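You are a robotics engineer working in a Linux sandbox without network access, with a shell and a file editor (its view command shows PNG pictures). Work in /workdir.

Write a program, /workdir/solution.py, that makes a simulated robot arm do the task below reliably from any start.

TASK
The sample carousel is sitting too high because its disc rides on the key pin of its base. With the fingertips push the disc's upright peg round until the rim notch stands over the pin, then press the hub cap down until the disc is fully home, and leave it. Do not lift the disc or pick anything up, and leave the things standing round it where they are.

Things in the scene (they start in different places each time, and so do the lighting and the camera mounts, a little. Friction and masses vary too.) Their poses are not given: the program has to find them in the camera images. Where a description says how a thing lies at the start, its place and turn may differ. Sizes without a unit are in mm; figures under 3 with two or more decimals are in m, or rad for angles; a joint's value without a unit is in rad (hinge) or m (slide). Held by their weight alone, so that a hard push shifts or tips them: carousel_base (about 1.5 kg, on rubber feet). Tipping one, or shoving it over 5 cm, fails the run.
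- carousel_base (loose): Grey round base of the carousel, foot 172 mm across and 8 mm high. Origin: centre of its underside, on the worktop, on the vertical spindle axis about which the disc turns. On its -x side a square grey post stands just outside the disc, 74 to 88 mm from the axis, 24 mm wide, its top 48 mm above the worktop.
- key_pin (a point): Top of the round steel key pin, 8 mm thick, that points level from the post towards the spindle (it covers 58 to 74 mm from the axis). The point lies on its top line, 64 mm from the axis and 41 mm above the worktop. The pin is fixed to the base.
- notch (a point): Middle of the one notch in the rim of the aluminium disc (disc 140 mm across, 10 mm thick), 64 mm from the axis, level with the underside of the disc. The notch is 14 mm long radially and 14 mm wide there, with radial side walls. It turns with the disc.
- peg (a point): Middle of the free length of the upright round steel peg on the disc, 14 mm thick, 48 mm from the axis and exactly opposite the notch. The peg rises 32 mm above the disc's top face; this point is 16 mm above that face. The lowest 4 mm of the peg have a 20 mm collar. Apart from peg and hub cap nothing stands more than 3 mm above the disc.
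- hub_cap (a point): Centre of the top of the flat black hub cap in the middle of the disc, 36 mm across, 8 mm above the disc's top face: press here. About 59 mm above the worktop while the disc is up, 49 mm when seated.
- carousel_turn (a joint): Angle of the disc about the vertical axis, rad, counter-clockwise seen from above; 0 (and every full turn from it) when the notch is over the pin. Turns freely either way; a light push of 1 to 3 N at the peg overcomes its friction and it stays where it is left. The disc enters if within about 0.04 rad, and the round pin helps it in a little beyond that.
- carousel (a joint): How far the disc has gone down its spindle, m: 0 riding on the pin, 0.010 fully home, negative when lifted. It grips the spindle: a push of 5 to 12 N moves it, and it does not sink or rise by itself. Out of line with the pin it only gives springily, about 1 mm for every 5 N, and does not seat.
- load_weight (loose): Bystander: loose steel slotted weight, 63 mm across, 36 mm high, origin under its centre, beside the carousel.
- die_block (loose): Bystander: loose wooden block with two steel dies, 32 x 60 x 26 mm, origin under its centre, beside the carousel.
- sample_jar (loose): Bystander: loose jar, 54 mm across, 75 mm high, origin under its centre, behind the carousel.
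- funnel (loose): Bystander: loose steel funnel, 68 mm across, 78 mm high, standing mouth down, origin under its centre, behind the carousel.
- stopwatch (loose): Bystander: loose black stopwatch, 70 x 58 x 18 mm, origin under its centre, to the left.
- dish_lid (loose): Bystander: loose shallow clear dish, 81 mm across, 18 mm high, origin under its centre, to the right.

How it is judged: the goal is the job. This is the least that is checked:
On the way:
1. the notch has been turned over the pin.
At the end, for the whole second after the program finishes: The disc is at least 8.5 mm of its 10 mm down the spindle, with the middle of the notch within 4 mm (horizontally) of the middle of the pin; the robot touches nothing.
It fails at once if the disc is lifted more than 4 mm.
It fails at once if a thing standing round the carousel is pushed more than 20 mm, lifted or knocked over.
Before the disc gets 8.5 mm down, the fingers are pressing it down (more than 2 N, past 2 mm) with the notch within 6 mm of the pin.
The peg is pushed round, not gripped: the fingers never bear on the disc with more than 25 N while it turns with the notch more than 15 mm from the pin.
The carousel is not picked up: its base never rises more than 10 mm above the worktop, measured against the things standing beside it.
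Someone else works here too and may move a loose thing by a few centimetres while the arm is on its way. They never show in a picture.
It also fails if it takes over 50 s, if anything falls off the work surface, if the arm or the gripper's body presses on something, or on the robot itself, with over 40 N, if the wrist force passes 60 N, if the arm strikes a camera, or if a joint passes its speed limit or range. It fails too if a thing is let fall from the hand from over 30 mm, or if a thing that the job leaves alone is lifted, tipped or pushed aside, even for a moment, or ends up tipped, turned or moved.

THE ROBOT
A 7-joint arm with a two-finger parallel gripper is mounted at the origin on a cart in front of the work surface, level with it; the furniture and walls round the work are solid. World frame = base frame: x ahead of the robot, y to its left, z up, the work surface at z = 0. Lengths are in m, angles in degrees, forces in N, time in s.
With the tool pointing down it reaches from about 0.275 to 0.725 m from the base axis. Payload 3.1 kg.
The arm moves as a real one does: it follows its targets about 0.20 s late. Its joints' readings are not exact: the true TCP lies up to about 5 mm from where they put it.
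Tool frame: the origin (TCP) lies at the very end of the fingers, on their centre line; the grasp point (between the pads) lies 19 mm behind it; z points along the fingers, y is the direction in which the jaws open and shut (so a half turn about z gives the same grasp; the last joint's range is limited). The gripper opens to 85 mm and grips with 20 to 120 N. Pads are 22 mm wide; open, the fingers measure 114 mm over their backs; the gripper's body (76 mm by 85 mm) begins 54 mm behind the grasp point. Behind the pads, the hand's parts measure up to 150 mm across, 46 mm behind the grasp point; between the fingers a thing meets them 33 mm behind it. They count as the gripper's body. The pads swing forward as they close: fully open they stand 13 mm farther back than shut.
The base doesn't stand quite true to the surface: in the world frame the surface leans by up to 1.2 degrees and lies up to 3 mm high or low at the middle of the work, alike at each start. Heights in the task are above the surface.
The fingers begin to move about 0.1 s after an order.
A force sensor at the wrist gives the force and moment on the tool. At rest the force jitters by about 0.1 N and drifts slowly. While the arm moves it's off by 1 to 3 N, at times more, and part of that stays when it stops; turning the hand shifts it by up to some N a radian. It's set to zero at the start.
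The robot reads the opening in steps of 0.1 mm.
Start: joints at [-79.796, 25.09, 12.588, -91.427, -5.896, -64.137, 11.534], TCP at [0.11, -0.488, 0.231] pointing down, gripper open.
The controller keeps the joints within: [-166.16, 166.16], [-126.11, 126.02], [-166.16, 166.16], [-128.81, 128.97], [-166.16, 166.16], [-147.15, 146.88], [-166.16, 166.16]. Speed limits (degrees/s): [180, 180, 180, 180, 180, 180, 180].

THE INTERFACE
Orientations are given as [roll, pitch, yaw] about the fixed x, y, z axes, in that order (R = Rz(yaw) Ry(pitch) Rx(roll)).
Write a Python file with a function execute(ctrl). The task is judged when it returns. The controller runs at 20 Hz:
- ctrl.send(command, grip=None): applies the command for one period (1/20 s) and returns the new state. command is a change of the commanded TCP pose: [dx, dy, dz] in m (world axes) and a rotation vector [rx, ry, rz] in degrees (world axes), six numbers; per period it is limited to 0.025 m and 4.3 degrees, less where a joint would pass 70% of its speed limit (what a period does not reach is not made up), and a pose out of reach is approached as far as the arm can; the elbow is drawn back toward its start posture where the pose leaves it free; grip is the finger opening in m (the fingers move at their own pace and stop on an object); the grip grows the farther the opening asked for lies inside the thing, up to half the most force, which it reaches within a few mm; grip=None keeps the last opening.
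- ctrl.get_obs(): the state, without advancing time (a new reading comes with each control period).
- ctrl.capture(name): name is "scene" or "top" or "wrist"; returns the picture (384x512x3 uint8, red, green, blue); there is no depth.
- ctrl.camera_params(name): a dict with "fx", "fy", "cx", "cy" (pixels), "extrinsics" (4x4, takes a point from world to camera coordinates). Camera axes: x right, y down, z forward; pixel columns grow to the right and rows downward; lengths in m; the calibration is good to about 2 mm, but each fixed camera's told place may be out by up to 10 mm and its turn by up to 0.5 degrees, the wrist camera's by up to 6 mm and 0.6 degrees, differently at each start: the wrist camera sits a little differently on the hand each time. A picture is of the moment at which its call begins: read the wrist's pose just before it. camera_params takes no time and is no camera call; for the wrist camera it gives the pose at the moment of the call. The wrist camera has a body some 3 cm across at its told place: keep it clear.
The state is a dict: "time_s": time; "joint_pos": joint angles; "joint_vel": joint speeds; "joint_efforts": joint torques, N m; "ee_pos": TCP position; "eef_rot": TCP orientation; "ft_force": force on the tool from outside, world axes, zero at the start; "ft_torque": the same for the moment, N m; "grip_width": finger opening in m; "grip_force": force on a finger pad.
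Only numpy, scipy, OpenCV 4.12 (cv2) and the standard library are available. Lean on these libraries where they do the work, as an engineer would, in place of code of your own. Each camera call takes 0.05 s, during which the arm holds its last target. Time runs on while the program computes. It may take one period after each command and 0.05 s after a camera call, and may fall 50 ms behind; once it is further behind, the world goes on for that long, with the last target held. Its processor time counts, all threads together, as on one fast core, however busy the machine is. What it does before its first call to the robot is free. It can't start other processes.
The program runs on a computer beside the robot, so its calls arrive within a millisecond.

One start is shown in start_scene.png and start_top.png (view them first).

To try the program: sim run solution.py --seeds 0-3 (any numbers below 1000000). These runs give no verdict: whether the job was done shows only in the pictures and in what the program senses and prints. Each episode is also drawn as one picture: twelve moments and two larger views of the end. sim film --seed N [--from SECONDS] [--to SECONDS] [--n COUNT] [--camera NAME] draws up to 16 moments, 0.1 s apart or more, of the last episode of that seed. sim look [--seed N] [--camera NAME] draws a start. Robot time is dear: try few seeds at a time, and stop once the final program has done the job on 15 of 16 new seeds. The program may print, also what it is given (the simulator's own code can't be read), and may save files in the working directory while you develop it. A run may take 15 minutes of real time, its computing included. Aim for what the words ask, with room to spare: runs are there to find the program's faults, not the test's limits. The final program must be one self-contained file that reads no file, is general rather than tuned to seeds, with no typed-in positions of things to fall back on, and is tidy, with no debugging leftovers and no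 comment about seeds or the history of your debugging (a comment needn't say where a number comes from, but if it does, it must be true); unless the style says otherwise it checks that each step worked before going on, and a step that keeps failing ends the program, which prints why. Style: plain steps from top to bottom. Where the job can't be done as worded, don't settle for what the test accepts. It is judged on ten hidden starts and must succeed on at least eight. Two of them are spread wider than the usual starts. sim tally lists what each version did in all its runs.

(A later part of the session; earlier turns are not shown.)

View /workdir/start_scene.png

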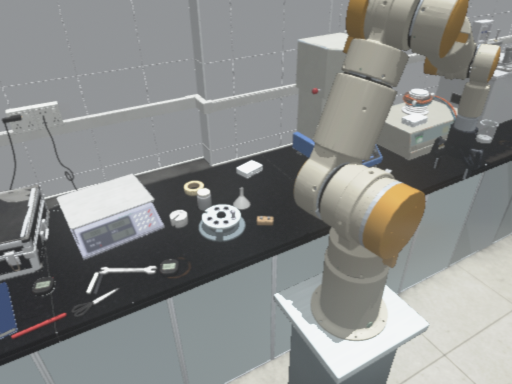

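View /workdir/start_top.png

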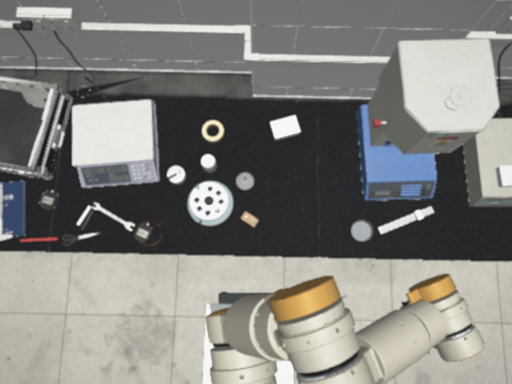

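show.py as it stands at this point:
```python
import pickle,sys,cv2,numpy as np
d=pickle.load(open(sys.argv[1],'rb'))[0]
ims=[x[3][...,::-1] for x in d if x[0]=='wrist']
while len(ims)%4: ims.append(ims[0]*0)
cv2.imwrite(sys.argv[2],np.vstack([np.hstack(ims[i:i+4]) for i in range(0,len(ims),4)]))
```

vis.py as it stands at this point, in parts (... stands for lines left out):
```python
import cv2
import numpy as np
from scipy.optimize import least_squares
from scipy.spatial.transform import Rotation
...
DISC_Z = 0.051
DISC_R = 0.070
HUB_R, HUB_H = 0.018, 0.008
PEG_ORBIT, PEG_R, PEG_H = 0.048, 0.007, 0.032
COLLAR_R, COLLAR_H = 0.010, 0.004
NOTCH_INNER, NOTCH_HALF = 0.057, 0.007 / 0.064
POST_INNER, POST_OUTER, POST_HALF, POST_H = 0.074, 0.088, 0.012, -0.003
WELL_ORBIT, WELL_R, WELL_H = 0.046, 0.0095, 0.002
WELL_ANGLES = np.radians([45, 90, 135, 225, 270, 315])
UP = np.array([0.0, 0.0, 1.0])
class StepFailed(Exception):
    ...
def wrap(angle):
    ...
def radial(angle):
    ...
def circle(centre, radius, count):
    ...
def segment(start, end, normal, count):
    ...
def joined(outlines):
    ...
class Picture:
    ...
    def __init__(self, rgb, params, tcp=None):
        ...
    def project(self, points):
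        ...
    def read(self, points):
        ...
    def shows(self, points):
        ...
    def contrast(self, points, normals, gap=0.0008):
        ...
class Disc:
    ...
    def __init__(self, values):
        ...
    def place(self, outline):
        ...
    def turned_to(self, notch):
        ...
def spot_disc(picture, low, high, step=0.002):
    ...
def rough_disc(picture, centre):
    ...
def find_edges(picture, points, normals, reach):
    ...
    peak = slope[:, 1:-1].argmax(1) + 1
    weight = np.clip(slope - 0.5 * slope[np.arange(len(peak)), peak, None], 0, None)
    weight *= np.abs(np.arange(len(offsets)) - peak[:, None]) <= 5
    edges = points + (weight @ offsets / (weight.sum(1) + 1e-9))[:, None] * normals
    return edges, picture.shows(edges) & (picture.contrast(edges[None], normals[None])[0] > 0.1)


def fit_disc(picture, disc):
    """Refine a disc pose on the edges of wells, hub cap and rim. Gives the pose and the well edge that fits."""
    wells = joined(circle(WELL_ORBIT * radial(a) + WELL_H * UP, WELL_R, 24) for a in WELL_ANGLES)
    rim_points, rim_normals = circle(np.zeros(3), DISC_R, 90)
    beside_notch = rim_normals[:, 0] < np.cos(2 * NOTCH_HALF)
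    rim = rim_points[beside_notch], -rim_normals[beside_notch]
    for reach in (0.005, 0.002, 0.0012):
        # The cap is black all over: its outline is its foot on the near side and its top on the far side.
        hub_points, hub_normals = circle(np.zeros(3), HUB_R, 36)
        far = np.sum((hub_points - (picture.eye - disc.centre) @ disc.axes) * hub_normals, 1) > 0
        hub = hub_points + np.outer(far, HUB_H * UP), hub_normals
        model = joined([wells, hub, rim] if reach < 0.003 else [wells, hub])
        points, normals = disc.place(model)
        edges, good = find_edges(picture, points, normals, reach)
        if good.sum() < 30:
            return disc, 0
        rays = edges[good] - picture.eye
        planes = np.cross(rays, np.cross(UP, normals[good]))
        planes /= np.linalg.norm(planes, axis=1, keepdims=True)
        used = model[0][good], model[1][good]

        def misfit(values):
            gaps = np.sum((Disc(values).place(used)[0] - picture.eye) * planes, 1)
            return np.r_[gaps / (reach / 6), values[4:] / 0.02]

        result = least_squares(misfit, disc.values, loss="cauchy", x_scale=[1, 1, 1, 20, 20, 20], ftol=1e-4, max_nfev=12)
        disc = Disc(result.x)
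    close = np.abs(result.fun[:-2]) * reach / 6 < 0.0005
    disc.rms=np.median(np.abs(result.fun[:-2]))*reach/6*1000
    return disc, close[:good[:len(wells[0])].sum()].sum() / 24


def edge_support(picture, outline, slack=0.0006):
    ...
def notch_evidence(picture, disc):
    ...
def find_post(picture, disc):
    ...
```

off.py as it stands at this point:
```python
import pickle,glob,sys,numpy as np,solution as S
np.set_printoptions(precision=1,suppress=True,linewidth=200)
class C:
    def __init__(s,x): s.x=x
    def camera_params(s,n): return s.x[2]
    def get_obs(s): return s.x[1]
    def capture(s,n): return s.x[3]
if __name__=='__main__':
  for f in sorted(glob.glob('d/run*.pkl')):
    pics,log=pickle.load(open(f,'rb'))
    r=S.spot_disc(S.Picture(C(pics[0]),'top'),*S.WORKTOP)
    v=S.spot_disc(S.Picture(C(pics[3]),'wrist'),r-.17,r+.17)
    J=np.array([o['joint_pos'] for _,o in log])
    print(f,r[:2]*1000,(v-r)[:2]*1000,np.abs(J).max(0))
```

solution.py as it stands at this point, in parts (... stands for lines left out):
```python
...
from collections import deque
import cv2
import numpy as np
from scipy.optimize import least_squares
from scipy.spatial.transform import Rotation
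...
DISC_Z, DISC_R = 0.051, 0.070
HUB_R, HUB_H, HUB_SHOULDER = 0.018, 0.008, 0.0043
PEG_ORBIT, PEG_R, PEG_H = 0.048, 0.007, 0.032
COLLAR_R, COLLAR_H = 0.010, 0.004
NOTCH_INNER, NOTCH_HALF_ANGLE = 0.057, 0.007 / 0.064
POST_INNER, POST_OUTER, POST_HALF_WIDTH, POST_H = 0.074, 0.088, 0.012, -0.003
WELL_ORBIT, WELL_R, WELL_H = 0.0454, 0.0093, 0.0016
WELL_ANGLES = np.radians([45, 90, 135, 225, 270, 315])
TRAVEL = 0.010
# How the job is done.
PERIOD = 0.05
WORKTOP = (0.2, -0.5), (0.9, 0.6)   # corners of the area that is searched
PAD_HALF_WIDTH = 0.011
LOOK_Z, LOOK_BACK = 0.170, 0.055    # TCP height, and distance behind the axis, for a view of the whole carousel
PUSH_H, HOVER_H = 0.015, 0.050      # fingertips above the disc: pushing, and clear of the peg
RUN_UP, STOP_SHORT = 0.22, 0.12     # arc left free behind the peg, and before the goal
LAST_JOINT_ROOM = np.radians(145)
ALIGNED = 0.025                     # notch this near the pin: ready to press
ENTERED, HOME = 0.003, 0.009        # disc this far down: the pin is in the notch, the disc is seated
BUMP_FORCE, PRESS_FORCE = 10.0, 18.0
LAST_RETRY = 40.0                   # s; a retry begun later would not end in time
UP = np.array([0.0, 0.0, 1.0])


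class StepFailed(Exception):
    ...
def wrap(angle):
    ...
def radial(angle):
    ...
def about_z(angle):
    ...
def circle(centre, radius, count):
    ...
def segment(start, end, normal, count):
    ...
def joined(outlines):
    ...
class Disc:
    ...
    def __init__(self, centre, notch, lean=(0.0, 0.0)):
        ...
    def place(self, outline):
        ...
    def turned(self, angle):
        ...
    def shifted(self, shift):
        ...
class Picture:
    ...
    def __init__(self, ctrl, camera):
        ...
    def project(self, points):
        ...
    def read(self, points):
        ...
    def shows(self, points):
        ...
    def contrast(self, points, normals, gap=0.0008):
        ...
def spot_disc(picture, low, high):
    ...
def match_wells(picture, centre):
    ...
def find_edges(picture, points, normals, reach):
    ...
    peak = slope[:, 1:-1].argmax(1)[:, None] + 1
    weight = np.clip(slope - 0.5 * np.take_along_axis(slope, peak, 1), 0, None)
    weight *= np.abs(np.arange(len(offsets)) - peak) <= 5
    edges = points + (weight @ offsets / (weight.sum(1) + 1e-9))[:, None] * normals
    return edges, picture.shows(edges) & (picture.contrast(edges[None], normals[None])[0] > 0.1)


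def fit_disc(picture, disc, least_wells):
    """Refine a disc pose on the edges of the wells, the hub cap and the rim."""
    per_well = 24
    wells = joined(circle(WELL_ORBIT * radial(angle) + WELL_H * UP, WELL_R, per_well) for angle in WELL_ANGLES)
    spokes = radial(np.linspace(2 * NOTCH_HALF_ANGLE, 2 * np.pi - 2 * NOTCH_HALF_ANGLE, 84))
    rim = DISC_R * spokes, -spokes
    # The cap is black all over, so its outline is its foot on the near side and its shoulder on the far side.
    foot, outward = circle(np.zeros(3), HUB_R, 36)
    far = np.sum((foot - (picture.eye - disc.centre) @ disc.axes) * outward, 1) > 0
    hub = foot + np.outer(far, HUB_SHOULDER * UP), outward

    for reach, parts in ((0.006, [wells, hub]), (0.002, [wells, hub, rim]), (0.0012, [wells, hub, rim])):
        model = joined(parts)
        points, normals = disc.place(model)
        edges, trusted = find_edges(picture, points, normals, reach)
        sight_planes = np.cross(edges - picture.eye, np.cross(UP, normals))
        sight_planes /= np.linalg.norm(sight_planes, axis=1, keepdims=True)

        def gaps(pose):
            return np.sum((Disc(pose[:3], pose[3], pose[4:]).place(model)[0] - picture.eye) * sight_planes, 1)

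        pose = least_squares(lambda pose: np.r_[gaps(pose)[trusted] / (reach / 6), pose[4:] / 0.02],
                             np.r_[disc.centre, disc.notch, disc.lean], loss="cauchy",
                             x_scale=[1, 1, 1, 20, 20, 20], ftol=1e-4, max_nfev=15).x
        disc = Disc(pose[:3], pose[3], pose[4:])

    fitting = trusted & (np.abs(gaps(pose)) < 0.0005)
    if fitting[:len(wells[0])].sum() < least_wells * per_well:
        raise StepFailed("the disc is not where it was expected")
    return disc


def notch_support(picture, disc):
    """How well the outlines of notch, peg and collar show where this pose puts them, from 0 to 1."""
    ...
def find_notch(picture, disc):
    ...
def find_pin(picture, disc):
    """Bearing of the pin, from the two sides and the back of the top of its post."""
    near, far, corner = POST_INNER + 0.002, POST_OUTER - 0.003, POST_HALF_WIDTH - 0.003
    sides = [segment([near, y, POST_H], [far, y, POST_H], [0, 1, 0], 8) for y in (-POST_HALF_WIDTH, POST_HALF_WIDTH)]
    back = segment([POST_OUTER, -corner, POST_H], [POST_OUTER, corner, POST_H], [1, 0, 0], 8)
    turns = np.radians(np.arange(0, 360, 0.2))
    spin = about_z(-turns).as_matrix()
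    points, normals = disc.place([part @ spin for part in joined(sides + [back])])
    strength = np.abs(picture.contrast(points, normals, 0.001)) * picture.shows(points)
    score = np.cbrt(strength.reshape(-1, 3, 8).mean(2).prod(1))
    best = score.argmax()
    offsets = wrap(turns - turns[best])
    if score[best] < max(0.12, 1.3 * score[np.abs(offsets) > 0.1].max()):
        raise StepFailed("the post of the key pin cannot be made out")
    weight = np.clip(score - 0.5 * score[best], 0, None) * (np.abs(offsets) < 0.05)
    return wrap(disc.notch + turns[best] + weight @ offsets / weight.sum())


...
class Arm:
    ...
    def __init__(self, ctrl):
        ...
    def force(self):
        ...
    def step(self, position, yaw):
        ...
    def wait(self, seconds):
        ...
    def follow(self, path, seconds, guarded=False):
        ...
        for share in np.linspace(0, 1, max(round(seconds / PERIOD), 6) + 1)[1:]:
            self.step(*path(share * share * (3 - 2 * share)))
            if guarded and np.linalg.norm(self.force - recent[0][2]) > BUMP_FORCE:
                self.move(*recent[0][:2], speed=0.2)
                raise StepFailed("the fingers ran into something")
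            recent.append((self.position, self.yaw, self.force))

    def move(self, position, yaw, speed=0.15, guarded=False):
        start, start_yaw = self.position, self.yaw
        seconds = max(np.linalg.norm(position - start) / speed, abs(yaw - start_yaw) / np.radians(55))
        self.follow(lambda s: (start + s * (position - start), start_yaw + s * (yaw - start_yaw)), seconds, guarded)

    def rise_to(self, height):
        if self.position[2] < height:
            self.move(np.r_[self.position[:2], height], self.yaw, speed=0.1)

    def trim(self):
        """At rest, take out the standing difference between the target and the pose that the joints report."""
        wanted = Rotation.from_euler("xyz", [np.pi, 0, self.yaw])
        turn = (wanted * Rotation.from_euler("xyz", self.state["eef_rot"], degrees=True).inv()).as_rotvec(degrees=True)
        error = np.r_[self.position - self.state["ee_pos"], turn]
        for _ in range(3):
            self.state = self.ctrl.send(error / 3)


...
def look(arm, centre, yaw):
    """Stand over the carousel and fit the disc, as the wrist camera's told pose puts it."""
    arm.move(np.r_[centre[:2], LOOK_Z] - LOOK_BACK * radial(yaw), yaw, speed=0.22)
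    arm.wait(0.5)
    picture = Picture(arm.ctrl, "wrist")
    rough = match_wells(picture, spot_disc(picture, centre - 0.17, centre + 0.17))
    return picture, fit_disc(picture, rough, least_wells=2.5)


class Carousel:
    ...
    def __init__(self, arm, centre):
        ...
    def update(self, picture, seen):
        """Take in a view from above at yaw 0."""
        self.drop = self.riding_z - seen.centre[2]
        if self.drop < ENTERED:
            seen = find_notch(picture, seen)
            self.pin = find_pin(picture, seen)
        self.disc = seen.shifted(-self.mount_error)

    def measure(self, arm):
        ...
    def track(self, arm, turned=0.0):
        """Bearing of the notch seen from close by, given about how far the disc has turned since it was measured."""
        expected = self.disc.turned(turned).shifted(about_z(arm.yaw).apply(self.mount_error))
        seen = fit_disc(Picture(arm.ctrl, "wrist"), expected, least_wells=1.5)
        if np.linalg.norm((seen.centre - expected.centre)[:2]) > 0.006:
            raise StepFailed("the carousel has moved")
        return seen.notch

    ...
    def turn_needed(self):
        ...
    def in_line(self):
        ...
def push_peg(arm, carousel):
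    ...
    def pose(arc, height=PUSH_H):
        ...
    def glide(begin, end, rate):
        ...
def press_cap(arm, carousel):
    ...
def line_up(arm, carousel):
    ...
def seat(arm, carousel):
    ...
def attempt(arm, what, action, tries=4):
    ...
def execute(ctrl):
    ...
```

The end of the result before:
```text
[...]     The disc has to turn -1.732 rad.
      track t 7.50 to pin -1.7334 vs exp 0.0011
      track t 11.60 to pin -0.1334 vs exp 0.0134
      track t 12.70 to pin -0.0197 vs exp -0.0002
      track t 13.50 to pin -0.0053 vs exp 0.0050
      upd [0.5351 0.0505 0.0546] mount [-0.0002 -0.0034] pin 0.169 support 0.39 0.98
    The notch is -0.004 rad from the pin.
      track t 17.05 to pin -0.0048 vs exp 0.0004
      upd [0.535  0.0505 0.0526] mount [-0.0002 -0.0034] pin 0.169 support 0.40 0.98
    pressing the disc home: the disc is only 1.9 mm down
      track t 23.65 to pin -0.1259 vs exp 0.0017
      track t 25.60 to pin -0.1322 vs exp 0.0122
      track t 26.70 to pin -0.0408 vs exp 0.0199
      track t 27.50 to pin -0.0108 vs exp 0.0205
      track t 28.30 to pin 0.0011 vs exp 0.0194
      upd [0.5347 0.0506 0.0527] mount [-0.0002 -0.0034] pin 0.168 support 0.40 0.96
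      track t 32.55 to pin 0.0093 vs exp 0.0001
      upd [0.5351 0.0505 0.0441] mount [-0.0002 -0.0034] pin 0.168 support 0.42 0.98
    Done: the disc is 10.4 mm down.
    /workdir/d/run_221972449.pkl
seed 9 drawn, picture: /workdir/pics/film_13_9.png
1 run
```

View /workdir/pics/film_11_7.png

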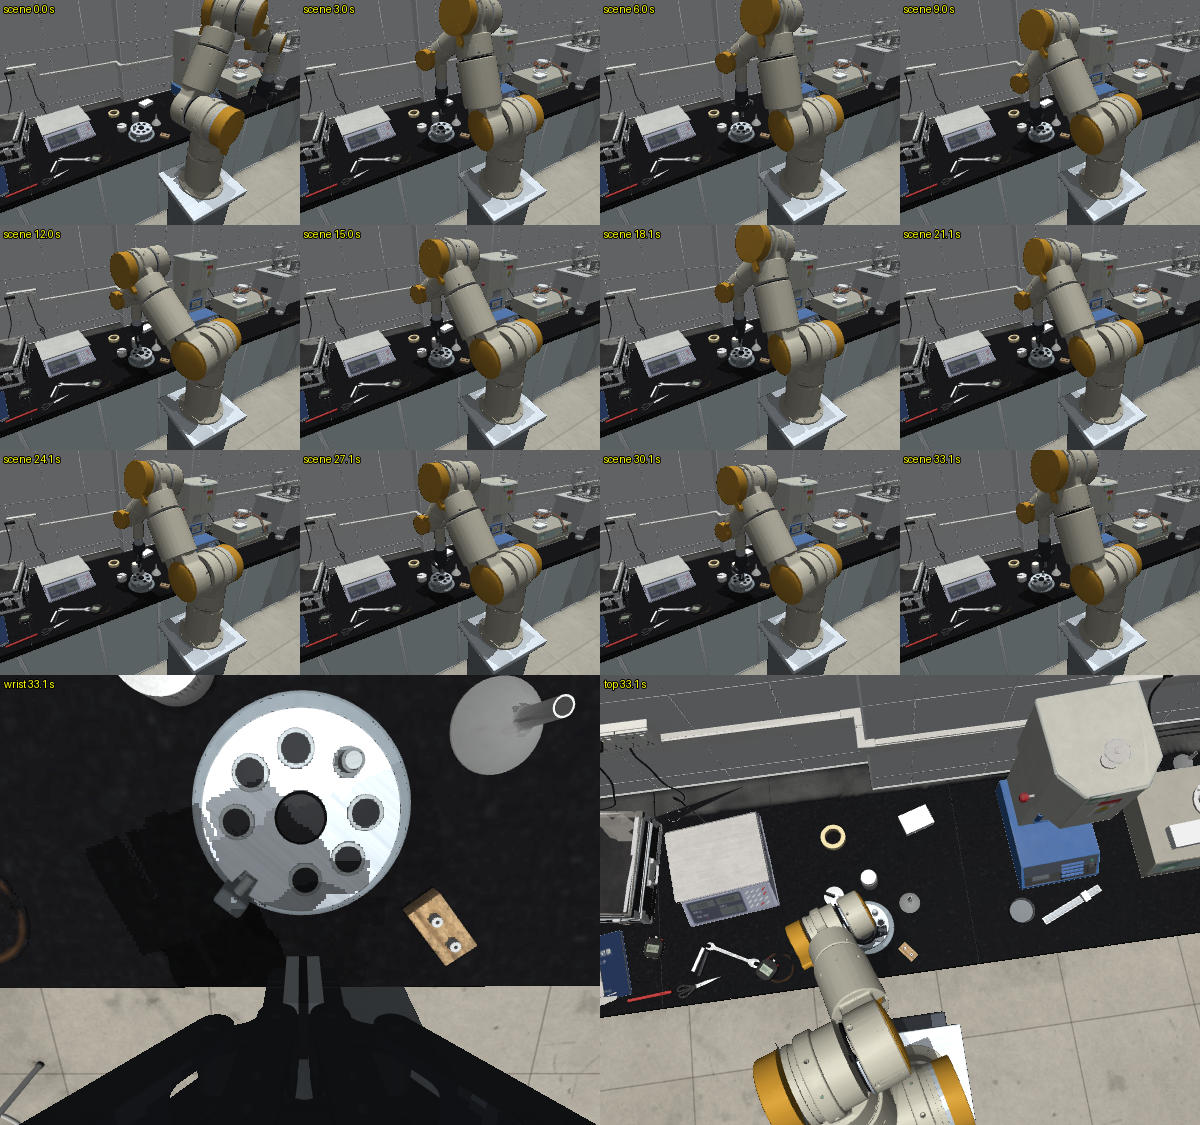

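```bash
cd /workdir; python3 - <<'E'
s=open('solution.py').read()
s=s.replace("def fit_disc(picture, disc, least_wells):","def fit_disc(picture, disc):")
s=s.replace("    per_well = 24\n","").replace("WELL_R, per_well)","WELL_R, 24)")
s=s.replace('''    fitting = trusted & (np.abs(gaps(pose)) < 0.0005)
    if fitting[:len(wells[0])].sum() < least_wells * per_well:
''','''    dark = slice(len(wells[0]) + len(hub[0]))
    fitting = np.sum((trusted & (np.abs(gaps(pose)) < 0.0005))[dark])
    if fitting < max(50, 0.65 * picture.shows(points[dark]).sum()):
''')
s=s.replace(", least_wells=2.5","").replace(", least_wells=1.5","")
s=s.replace("ENTERED, HOME = 0.003","ENTERED, HOME = 0.005")
s=s.replace("find_pin(picture, seen)\n","find_pin(picture, seen.shifted(self.drop * UP))\n")
open('solution.py','w').write(s)
E
cat > off2.py <<'E'
import pickle,glob,numpy as np,types
from off import C
src=open('solution.py').read().replace("    if fitting < max(","    Q.append((fitting,fitting/max(1,picture.shows(points[dark]).sum())))\n    if fitting < max(").replace("    if score[best] < max(","    P.append((score[best],score[np.abs(offsets) > 0.1].max()))\n    if score[best] < max(")
S=types.ModuleType('S');S.Q=[];S.P=[];exec(src,S.__dict__)
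np.set_printoptions(precision=2,suppress=True,linewidth=200)
rng=np.random.default_rng(0);false=[]
for f in sorted(glob.glob('d/run*.pkl')):
    pics,log=pickle.load(open(f,'rb'))
    r=S.spot_disc(S.Picture(C(pics[0]),'top'),*S.WORKTOP)
    out=[];pins=[]
    for x in pics[1:]:
        p=S.Picture(C(x),'wrist')
        try:
            d=S.fit_disc(p,S.match_wells(p,S.spot_disc(p,r-.17,r+.17)))
        except S.StepFailed as e: out.append('X');continue
        out.append('%d/%.2f'%S.Q[-1])
        if x[1]['ee_pos'][2]>0.16 and x is not pics[-1]:
            try: pins.append('%.3f(%.2f/%.2f)'%(S.wrap(S.find_pin(p,d)-np.pi),*S.P[-1]))
            except S.StepFailed: pins.append('X')
        elif x[1]['ee_pos'][2]<0.16:
            for k in range(6):
                n=len(S.Q)
                try: S.fit_disc(p,d.shifted(S.radial(rng.uniform(0,7))*rng.uniform(.03,.04)))
                except S.StepFailed: pass
                false.append(S.Q[-1][1])
    J=np.array([o['joint_pos'] for _,o in log]);k=J[:,3].argmin()
    print(f,*out);print('    ',*pins,'j4',J[k,3].round(),log[k][1]['time_s'],log[k][1]['ee_pos'])
print(np.sort(false)[-10:],len(false))
E
python3 off2.py; python3 show.py d/run_221918355.pkl m.png
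```

View /workdir/m.png

```text
d/run_221715731.pkl 180/1.00 180/1.00 180/1.00 175/1.00 142/1.00 141/1.00 141/1.00 180/1.00
     0.244(0.92/0.16) 0.243(0.90/0.14) 0.238(0.90/0.10) j4 -117.0 2.0 [ 0.33 -0.18  0.21]
d/run_221719871.pkl 180/1.00 180/1.00 179/0.99 179/0.99 150/0.99 152/0.99 152/1.00 178/0.99 151/1.00 180/1.00
     0.225(0.79/0.11) 0.224(0.82/0.13) 0.218(0.80/0.14) 0.219(0.80/0.13) j4 -116.0 1.85 [ 0.33 -0.2   0.2 ]
d/run_221800291.pkl 180/1.00 180/1.00 180/1.00 175/1.00 142/1.00 141/1.00 141/1.00 180/1.00 146/0.99 179/0.99
     0.244(0.92/0.16) 0.243(0.90/0.14) 0.238(0.90/0.10) 0.238(0.92/0.09) j4 -117.0 2.0 [ 0.33 -0.18  0.21]
d/run_221802382.pkl 165/0.92 172/0.96 171/0.95 161/0.93 137/0.90 137/0.89 139/0.91 162/0.90 150/0.98 159/0.88
     0.035(0.99/0.14) 0.029(1.07/0.17) 0.027(0.77/0.12) 0.025(0.82/0.13) j4 -115.0 1.9 [ 0.33 -0.2   0.21]
d/run_221805638.pkl 178/0.99 178/0.99 176/0.98 177/0.98 143/0.96 140/0.97 141/0.97 177/0.98 148/0.95 175/0.97
     -0.045(0.72/0.11) -0.045(0.64/0.07) -0.050(0.59/0.06) -0.051(0.63/0.08) j4 -119.0 2.0 [ 0.33 -0.16  0.2 ]
d/run_221806605.pkl 180/1.00 180/1.00 178/0.99 174/0.99 144/0.95 143/0.95 143/0.95 180/1.00 151/0.97 180/1.00
     0.415(1.00/0.13) 0.416(0.96/0.10) 0.414(0.89/0.09) 0.412(0.89/0.11) j4 -118.0 1.95 [ 0.33 -0.18  0.2 ]
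d/run_221829236.pkl 180/1.00 180/1.00 180/1.00 175/1.00 150/1.00 147/1.00 147/1.00 180/1.00 153/0.99 180/1.00
     -0.300(1.02/0.18) -0.303(0.95/0.12) -0.307(0.98/0.12) -0.308(0.97/0.11) j4 -114.0 1.9 [ 0.33 -0.21  0.21]
d/run_221841630.pkl 175/0.97 174/0.97 176/0.98 169/0.98 140/0.97 142/0.97 139/0.93 171/0.95 134/0.97 X X X 175/0.97 139/0.99 179/0.99
     -0.696(0.96/0.15) -0.700(0.96/0.17) -0.704(0.80/0.15) -0.704(0.80/0.18) -0.704(0.85/0.18) j4 -122.0 2.05 [ 0.32 -0.14  0.2 ]
d/run_221918355.pkl 147/1.00 180/1.00 180/1.00 180/1.00 95/0.99 172/1.00 178/1.00 154/1.00 154/1.00 154/1.00 180/1.00 122/1.00 180/1.00 148/1.00 180/1.00
     X 0.465(0.94/0.11) 0.459(0.92/0.13) 0.453(0.94/0.16) 0.460(0.91/0.14) 0.466(0.77/0.10) j4 -123.0 2.1 [ 0.32 -0.14  0.2 ]
d/run_221972449.pkl 177/0.98 180/1.00 180/1.00 177/0.98 154/0.99 155/0.99 156/1.00 180/1.00 150/1.00 180/1.00 133/0.99 96/0.99 96/0.99 96/0.99 96/0.99 180/1.00 155/1.01 180/1.00
     0.175(0.44/0.10) 0.172(0.55/0.06) 0.168(0.45/0.06) 0.168(0.38/0.07) 0.169(0.43/0.07) 0.168(0.46/0.07) j4 -118.0 1.9 [ 0.33 -0.18  0.2 ]
[0.36 0.36 0.36 0.36 0.38 0.38 0.39 0.39 0.43 0.51] 354
```

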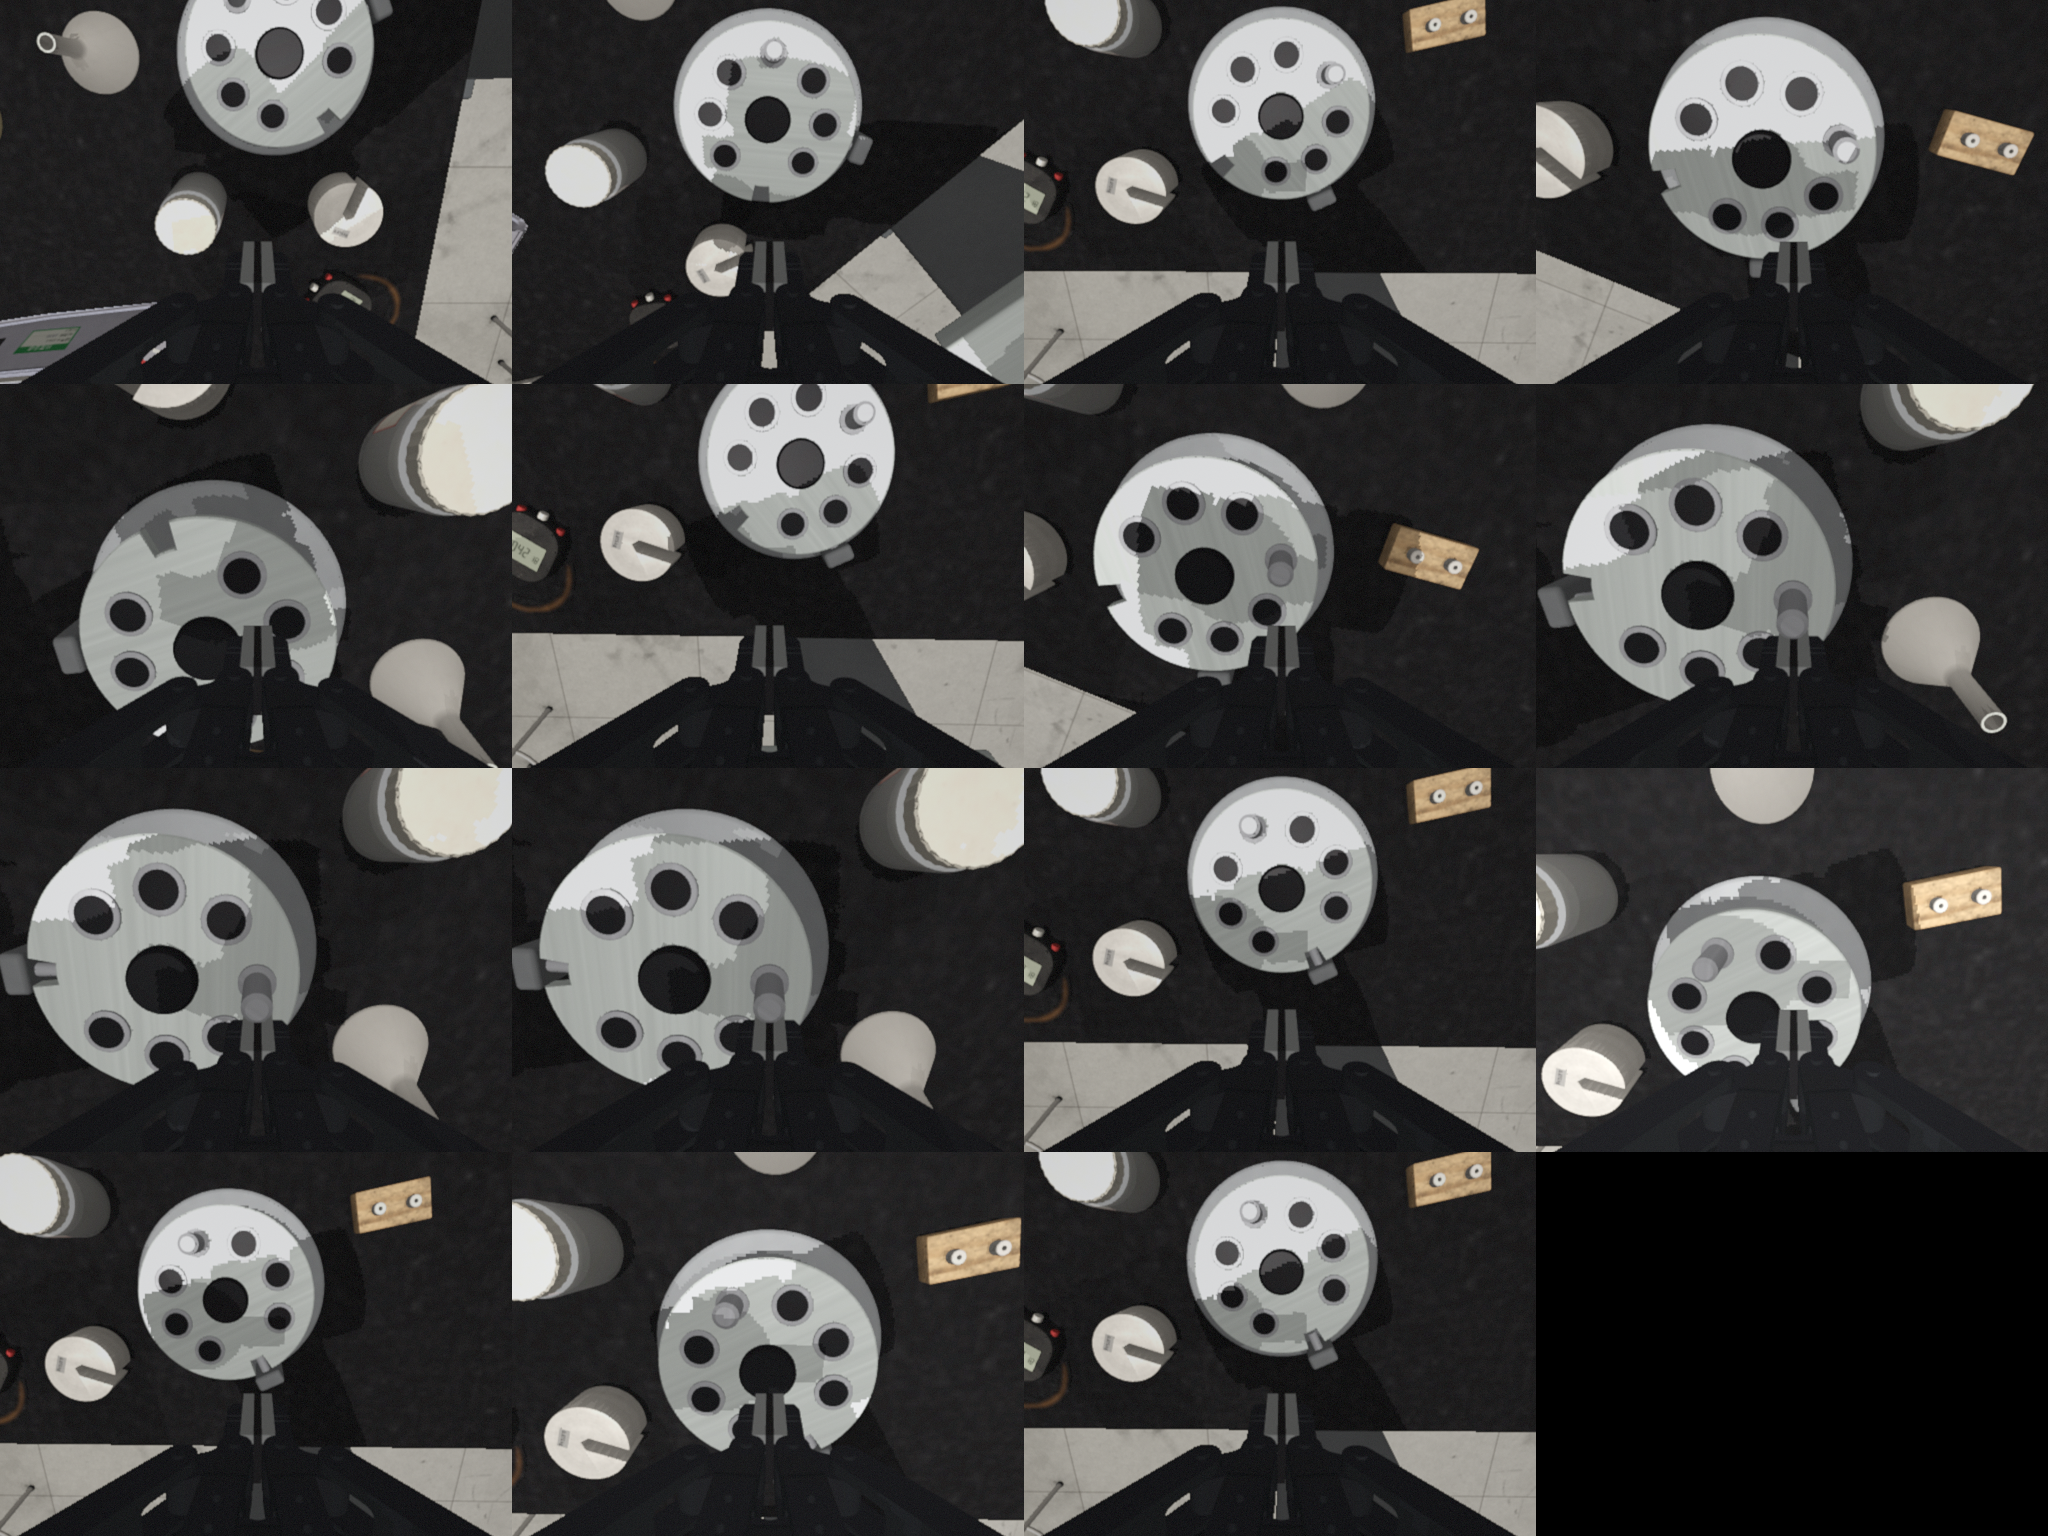

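```bash
cd /workdir; python3 - <<'E'
s=open('solution.py').read()
old=s[s.index("    def move(self"):s.index("    def rise_to")]
new='''    def move(self, position, yaw, speed=0.15, guarded=False):
        """Go in a straight line, bent outwards only where it would fold the elbow tightly."""
        start, start_yaw = self.position, self.yaw
        nearest = min(ELBOW_ROOM, np.hypot(*start[:2]), np.hypot(*position[:2]))

        def path(share):
            point = start + share * (position - start)
            point[:2] *= max(1, nearest / np.hypot(*point[:2]))
            return point, start_yaw + share * (yaw - start_yaw)

        self.follow(path, max(np.linalg.norm(position - start) / speed, abs(yaw - start_yaw) / YAW_RATE), guarded)

'''
s=s.replace(old,new)
s=s.replace("LAST_JOINT_ROOM = np.radians(145)\n","""LAST_JOINT_ROOM = np.radians(145)   # turn allowed to the last joint, either way
ELBOW_ROOM = 0.37                   # distance from the base axis that moves keep to
YAW_RATE = np.radians(55)
""")
open('solution.py','w').write(s)
E
sim run solution.py --seeds 100-107; sed -n '255,450p' solution.py
```

```text
seed 100: ran (22.8 s)
  peaks (forces smoothed over 0.04 s; joint_speed as a share of its limit): {'wrist_N': 26.73, 'joint_speed': 0.45}
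  printed:
    The disc has to turn +0.826 rad.
    The notch is -0.001 rad from the pin.
    Done: the disc is 10.4 mm down.
seed 101: ran (25.95 s)
  peaks (forces smoothed over 0.04 s; joint_speed as a share of its limit): {'wrist_N': 24.07, 'joint_speed': 0.44}
  printed:
    The disc has to turn -2.135 rad.
    The notch is -0.003 rad from the pin.
    Done: the disc is 10.4 mm down.
seed 102: ran (24.4 s)
  peaks (forces smoothed over 0.04 s; joint_speed as a share of its limit): {'wrist_N': 28.55, 'joint_speed': 0.44}
  printed:
    The disc has to turn +1.724 rad.
    The notch is +0.008 rad from the pin.
    Done: the disc is 10.5 mm down.
seed 103: ran (24.75 s)
  peaks (forces smoothed over 0.04 s; joint_speed as a share of its limit): {'wrist_N': 25.21, 'joint_speed': 0.45}
  printed:
    The disc has to turn -1.545 rad.
    The notch is -0.001 rad from the pin.
    Done: the disc is 10.4 mm down.
seed 104: ran (27.45 s)
  peaks (forces smoothed over 0.04 s; joint_speed as a share of its limit): {'wrist_N': 24.88, 'joint_speed': 0.45}
  printed:
    The disc has to turn -2.622 rad.
    The notch is +0.001 rad from the pin.
    Done: the disc is 10.2 mm down.
seed 105: ran (25.5 s)
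  peaks (forces smoothed over 0.04 s; joint_speed as a share of its limit): {'wrist_N': 23.71, 'joint_speed': 0.45}
  printed:
    The disc has to turn -1.763 rad.
    The notch is -0.001 rad from the pin.
    Done: the disc is 10.8 mm down.
seed 106: ran (23.3 s)
  peaks (forces smoothed over 0.04 s; joint_speed as a share of its limit): {'wrist_N': 27.78, 'joint_speed': 0.45}
  printed:
    The disc has to turn +0.877 rad.
    The notch is -0.001 rad from the pin.
    Done: the disc is 10.3 mm down.
seed 107: ran (27.2 s)
  peaks (forces smoothed over 0.04 s; joint_speed as a share of its limit): {'wrist_N': 25.69, 'joint_speed': 0.46}
  printed:
    The disc has to turn -3.097 rad.
    The notch is +0.000 rad from the pin.
    Done: the disc is 10.6 mm down.
seed 100 drawn, picture: /workdir/pics/film_21_100.png
seed 101 drawn, picture: /workdir/pics/film_21_101.png
seed 102 drawn, picture: /workdir/pics/film_21_102.png
seed 103 drawn, picture: /workdir/pics/film_21_103.png
seed 104 drawn, picture: /workdir/pics/film_21_104.png
seed 105 drawn, picture: /workdir/pics/film_21_105.png
seed 106 drawn, picture: /workdir/pics/film_21_106.png
seed 107 drawn, picture: /workdir/pics/film_21_107.png
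8 run
    def step(self, position, yaw):
        self.state = self.ctrl.send(np.r_[position - self.position, 0, 0, np.degrees(yaw - self.yaw)], grip=0.0)
        self.position, self.yaw = position, yaw

    def wait(self, seconds):
        for _ in range(round(seconds / PERIOD)):
            self.step(self.position, self.yaw)

    def follow(self, path, seconds, guarded=False):
        """Run smoothly along path(0..1) -> (position, yaw). A guarded run backs off from a sudden force."""
        recent = deque([(self.position, self.yaw, self.force)], maxlen=10)
        for share in np.linspace(0, 1, max(round(seconds / PERIOD), 6) + 1)[1:]:
            self.step(*path(share * share * (3 - 2 * share)))
            if guarded and np.linalg.norm(self.force - recent[0][2]) > BUMP_FORCE:
                self.move(*recent[0][:2], speed=0.2)
                raise StepFailed("the fingers ran into something")
            recent.append((self.position, self.yaw, self.force))

    def move(self, position, yaw, speed=0.15, guarded=False):
        """Go in a straight line, bent outwards only where it would fold the elbow tightly."""
        start, start_yaw = self.position, self.yaw
        nearest = min(ELBOW_ROOM, np.hypot(*start[:2]), np.hypot(*position[:2]))

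        def path(share):
            point = start + share * (position - start)
            point[:2] *= max(1, nearest / np.hypot(*point[:2]))
            return point, start_yaw + share * (yaw - start_yaw)

        self.follow(path, max(np.linalg.norm(position - start) / speed, abs(yaw - start_yaw) / YAW_RATE), guarded)

    def rise_to(self, height):
        if self.position[2] < height:
            self.move(np.r_[self.position[:2], height], self.yaw, speed=0.1)

    def trim(self):
        """At rest, take out the standing difference between the target and the pose that the joints report."""
        wanted = Rotation.from_euler("xyz", [np.pi, 0, self.yaw])
        turn = (wanted * Rotation.from_euler("xyz", self.state["eef_rot"], degrees=True).inv()).as_rotvec(degrees=True)
        error = np.r_[self.position - self.state["ee_pos"], turn]
        for _ in range(3):
            self.state = self.ctrl.send(error / 3)


# ---------------------------------------------------------------- the steps

def look(arm, centre, yaw):
    """Stand over the carousel and fit the disc, as the wrist camera's told pose puts it."""
    arm.move(np.r_[centre[:2], LOOK_Z] - LOOK_BACK * radial(yaw), yaw, speed=0.22)
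    arm.wait(0.5)
    picture = Picture(arm.ctrl, "wrist")
    rough = match_wells(picture, spot_disc(picture, centre - 0.17, centre + 0.17))
    return picture, fit_disc(picture, rough)


class Carousel:
    """What is known of the carousel: the disc's pose, the pin's bearing, and how far the disc has gone down."""

    def __init__(self, arm, centre):
        """Look from three yaws. The camera's mounting error turns with the hand, and so can be solved for."""
        yaws, centres = np.radians([-90, -45, 0]), []
        for yaw in yaws:
            picture, seen = look(arm, centre, yaw)
            centre = seen.centre
            centres.extend(centre[:2])
        design = np.vstack([np.c_[np.eye(2), turn[:2, :2]] for turn in about_z(yaws).as_matrix()])
        solution = np.linalg.lstsq(design, centres, rcond=None)[0]
        self.mount_error = np.r_[solution[2:], 0]
        if np.abs(design @ solution - centres).max() > 0.002 or np.linalg.norm(self.mount_error) > 0.014:
            raise StepFailed("the views of the carousel disagree")
        self.riding_z = centre[2]
        self.update(picture, seen)

    def update(self, picture, seen):
        """Take in a view from above at yaw 0."""
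        self.drop = self.riding_z - seen.centre[2]
        if self.drop < ENTERED:
            seen = find_notch(picture, seen)
            self.pin = find_pin(picture, seen.shifted(self.drop * UP))
        self.disc = seen.shifted(-self.mount_error)

    def measure(self, arm):
        self.update(*look(arm, self.disc.centre, 0.0))

    def track(self, arm, turned=0.0):
        """Bearing of the notch seen from close by, given about how far the disc has turned since it was measured."""
        expected = self.disc.turned(turned).shifted(about_z(arm.yaw).apply(self.mount_error))
        seen = fit_disc(Picture(arm.ctrl, "wrist"), expected)
        if np.linalg.norm((seen.centre - expected.centre)[:2]) > 0.006:
            raise StepFailed("the carousel has moved")
        return seen.notch

    @property
    def turn_needed(self):
        return wrap(self.pin - self.disc.notch)

    @property
    def in_line(self):
        return self.drop >= ENTERED or abs(self.turn_needed) <= ALIGNED


def push_peg(arm, carousel):
    """Push the peg round with the flat edge of the shut pads, the short way, and ease the notch up to the pin."""
    disc, needed = carousel.disc, carousel.turn_needed
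    sense = np.copysign(1, needed)
    peg = disc.notch + np.pi

    # Either edge of the pads will do: take the one that leaves the last joint room for the sweep.
    mid_yaw = arm.yaw + np.radians(arm.state["joint_pos"][6])
    starts = [wrap(peg + quarter - mid_yaw) for quarter in (np.pi / 2, -np.pi / 2)]
    options = [(min(abs(needed), LAST_JOINT_ROOM - sense * start), -abs(start), start)
               for start in starts if abs(start - sense * RUN_UP) < LAST_JOINT_ROOM]
    sweep, _, start = max(options)

    def pose(arc, height=PUSH_H):
        """Hand pose that holds the peg this far on from where it started."""
        bearing = peg + sense * arc
        behind = (PEG_R + PAD_HALF_WIDTH) * radial(bearing - sense * np.pi / 2)
        return disc.centre + PEG_ORBIT * radial(bearing) + behind + height * UP, mid_yaw + start + sense * arc

    def glide(begin, end, rate):
        arm.follow(lambda s: pose(begin + s * (end - begin)), abs(end - begin) / rate + 0.2, guarded=True)

    arm.move(*pose(-RUN_UP, HOVER_H))
    arm.wait(0.4)
    carousel.track(arm)
    arm.trim()
    try:
        arm.move(*pose(-RUN_UP), speed=0.045, guarded=True)
        arc = sweep - STOP_SHORT
        glide(-RUN_UP, arc, rate=0.75)
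        for _ in range(8):
            arm.wait(0.45)
            left = sense * wrap(disc.notch + sense * sweep - carousel.track(arm, sense * max(arc, 0)))
            if left < 0.01 or arc > sweep + STOP_SHORT:
                break
            nudge = left if left < 0.04 else 0.75 * left
            glide(arc, arc + nudge, rate=0.25)
            arc += nudge
        glide(arc, arc - 0.1, rate=0.5)
    finally:
        arm.rise_to(disc.centre[2] + HOVER_H)


def press_cap(arm, carousel):
    """Press the hub cap slowly until it stops giving."""
    disc = carousel.disc
    cap = disc.centre + HUB_H * UP
    arm.move(disc.centre + HOVER_H * UP, arm.yaw)
    arm.wait(0.4)
    carousel.track(arm)
    arm.trim()
    try:
        arm.move(cap + 0.012 * UP, arm.yaw, speed=0.045, guarded=True)
        arm.wait(0.3)
        unloaded = arm.force[2]
        while (load := arm.force[2] - unloaded) < PRESS_FORCE:
            if arm.position[2] < cap[2] - TRAVEL - 0.020:
                raise StepFailed("the fingers met no firm stop on the hub cap")
            arm.step(arm.position - (0.012 if load < 3 else 0.004) * PERIOD * UP, arm.yaw)
        arm.wait(0.1)
    finally:
        arm.rise_to(disc.centre[2] + HOVER_H)


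def line_up(arm, carousel):
    """Turn the notch over the pin, unless it is there already, and check it from above."""
    if carousel.in_line:
        return
    try:
        push_peg(arm, carousel)
    finally:
        carousel.measure(arm)
    if not carousel.in_line:
        raise StepFailed(f"the notch is {carousel.turn_needed:+.3f} rad from the pin")


def seat(arm, carousel):
    """Press the disc home, lining it up again first if need be, and check its height from above."""
    line_up(arm, carousel)
    try:
        press_cap(arm, carousel)
    finally:
        carousel.measure(arm)
    if carousel.drop < HOME:
        raise StepFailed(f"the disc is only {1000 * carousel.drop:.1f} mm down")


def attempt(arm, what, action, tries=4):
    """Run a step until it succeeds, and give its result."""
    for _ in range(tries):
        try:
            return action()
        except StepFailed as failure:
            print(f"{what}: {failure}")
        if arm.state["time_s"] > LAST_RETRY:
            raise StepFailed(f"no time is left for {what} again")
```

```bash
cd /workdir; sim run solution.py --seeds 108-115 | grep -v drawn; python3 - <<'E'
import cv2,glob,numpy as np
fs=[sorted(glob.glob(f'pics/film_*_{s}.png'))[-1] for s in range(100,116)]
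ims=[cv2.imread(f)[675:1035,60:540] for f in fs]
cv2.imwrite('m.png',np.vstack([np.hstack(ims[i:i+4]) for i in range(0,16,4)]))
E
```

View /workdir/m.png

```text
seed 108: ran (24.95 s)
  peaks (forces smoothed over 0.04 s; joint_speed as a share of its limit): {'wrist_N': 24.54, 'joint_speed': 0.45}
  printed:
    The disc has to turn -1.876 rad.
    The notch is +0.000 rad from the pin.
    Done: the disc is 10.4 mm down.
seed 109: ran (25.6 s)
  peaks (forces smoothed over 0.04 s; joint_speed as a share of its limit): {'wrist_N': 27.93, 'joint_speed': 0.45}
  printed:
    The disc has to turn +1.858 rad.
    The notch is -0.002 rad from the pin.
    Done: the disc is 10.4 mm down.
seed 110: ran (25.85 s)
  peaks (forces smoothed over 0.04 s; joint_speed as a share of its limit): {'wrist_N': 24.49, 'joint_speed': 0.45}
  printed:
    The disc has to turn -1.870 rad.
    The notch is +0.002 rad from the pin.
    Done: the disc is 10.4 mm down.
seed 111: ran (24.9 s)
  peaks (forces smoothed over 0.04 s; joint_speed as a share of its limit): {'wrist_N': 24.28, 'joint_speed': 0.45}
  printed:
    The disc has to turn -1.564 rad.
    The notch is -0.000 rad from the pin.
    Done: the disc is 10.2 mm down.
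seed 112: ran (24.05 s)
  peaks (forces smoothed over 0.04 s; joint_speed as a share of its limit): {'wrist_N': 24.12, 'joint_speed': 0.44}
  printed:
    The disc has to turn -1.079 rad.
    The notch is -0.011 rad from the pin.
    Done: the disc is 10.5 mm down.
seed 113: ran (27.2 s)
  peaks (forces smoothed over 0.04 s; joint_speed as a share of its limit): {'wrist_N': 24.51, 'joint_speed': 0.43}
  printed:
    The disc has to turn -3.007 rad.
    The notch is -0.004 rad from the pin.
    Done: the disc is 10.4 mm down.
seed 114: ran (25.65 s)
  peaks (forces smoothed over 0.04 s; joint_speed as a share of its limit): {'wrist_N': 26.35, 'joint_speed': 0.45}
  printed:
    The disc has to turn +2.615 rad.
    The notch is -0.001 rad from the pin.
    Done: the disc is 10.5 mm down.
seed 115: ran (25.7 s)
  peaks (forces smoothed over 0.04 s; joint_speed as a share of its limit): {'wrist_N': 25.94, 'joint_speed': 0.45}
  printed:
    The disc has to turn -2.713 rad.
    The notch is -0.002 rad from the pin.
    Done: the disc is 10.5 mm down.
8 run
```

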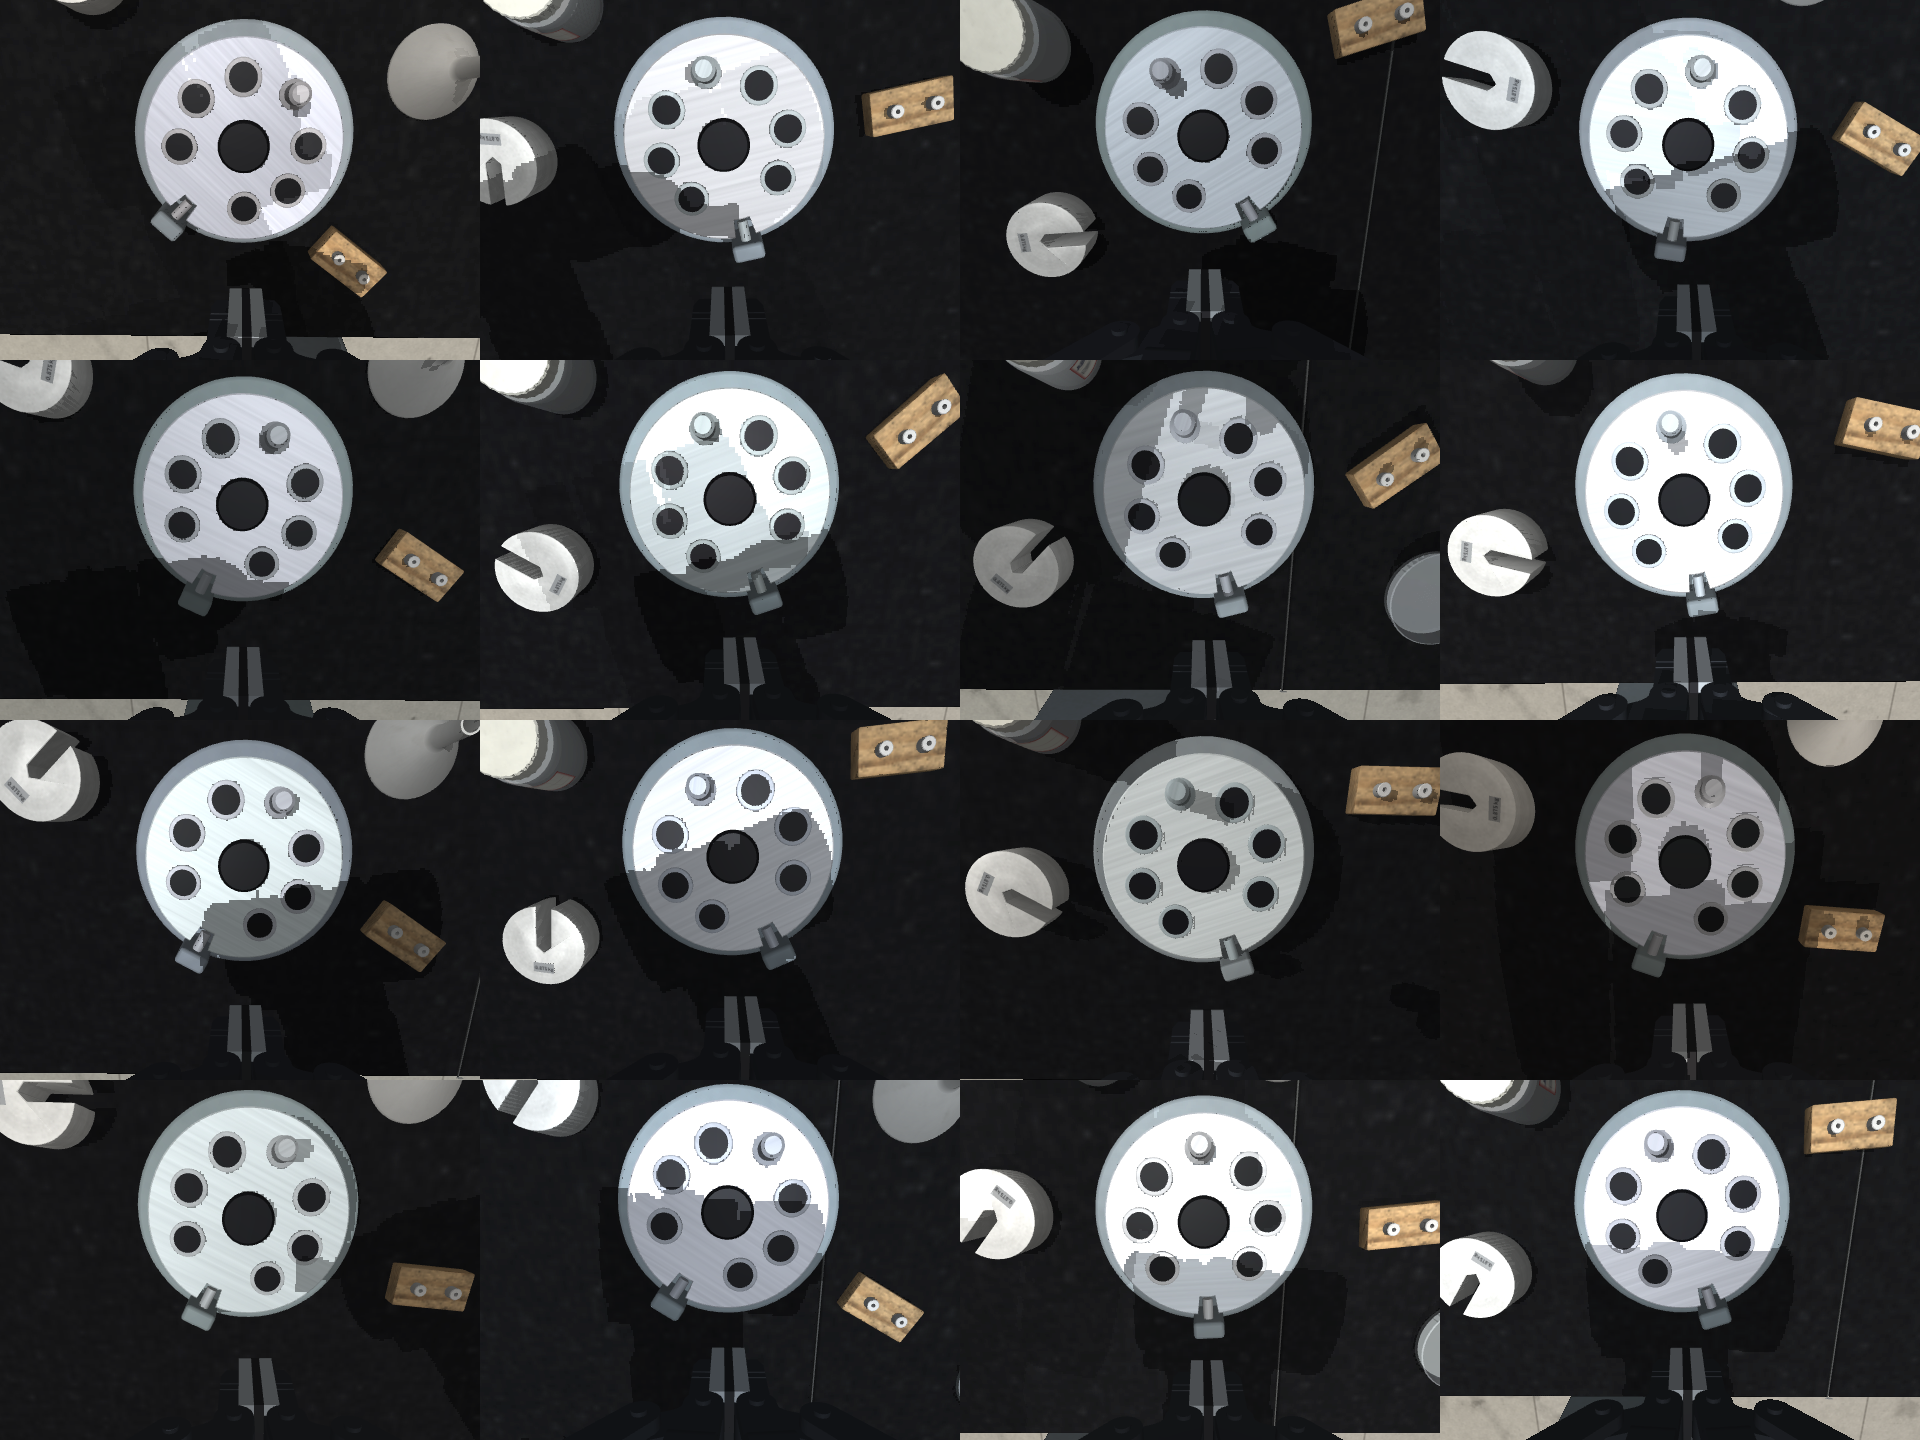

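```bash
cd /workdir; sim tally | tail -30; grep -nE "print|open\(|seed|^import|^from" solution.py; mkdir -p dev && mv probe.py dev*.py inj.py rec.py off*.py t?.py vis.py show.py log.py m*.png p_*.png d dev/; ls
```

```text
version 1, probe.py: 1 runs, on seeds 0; peak wrist force 0 N, highest fall 0 mm, largest shift of a thing to be left alone 0 mm
version 2, probe.py: 2 runs, on seeds 0,2; peak wrist force 2 N, highest fall 0 mm, largest shift of a thing to be left alone 0 mm
version 3, dev.py: 2 runs, on seeds 0,2; peak wrist force 31 N, highest fall 0 mm, largest shift of a thing to be left alone 0 mm
version 4, dev.py: 6 runs, on seeds 2-7; peak wrist force 33 N, highest fall 0 mm, largest shift of a thing to be left alone 0 mm
version 5, devA.py: 1 runs, on seeds 8; peak wrist force 25 N, highest fall 0 mm, largest shift of a thing to be left alone 0 mm
version 6, devB.py: 1 runs, on seeds 9; peak wrist force 28 N, highest fall 0 mm, largest shift of a thing to be left alone 0 mm
version 7, solution.py as it stands: 16 runs, on seeds 100-115; peak wrist force 29 N, highest fall 0 mm, largest shift of a thing to be left alone 0 mm
6:from collections import deque
8:import cv2
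9:import numpy as np
10:from scipy.optimize import least_squares
11:from scipy.spatial.transform import Rotation
448:            print(f"{what}: {failure}")
462:        print(f"The disc has to turn {carousel.turn_needed:+.3f} rad.")
466:        print(f"The notch is {carousel.turn_needed:+.3f} rad from the pin.")
470:        print(f"Done: the disc is {1000 * carousel.drop:.1f} mm down.")
472:        print(f"Stopped: {failure}.")
dev
pics
solution.py
start_scene.png
start_top.png
```

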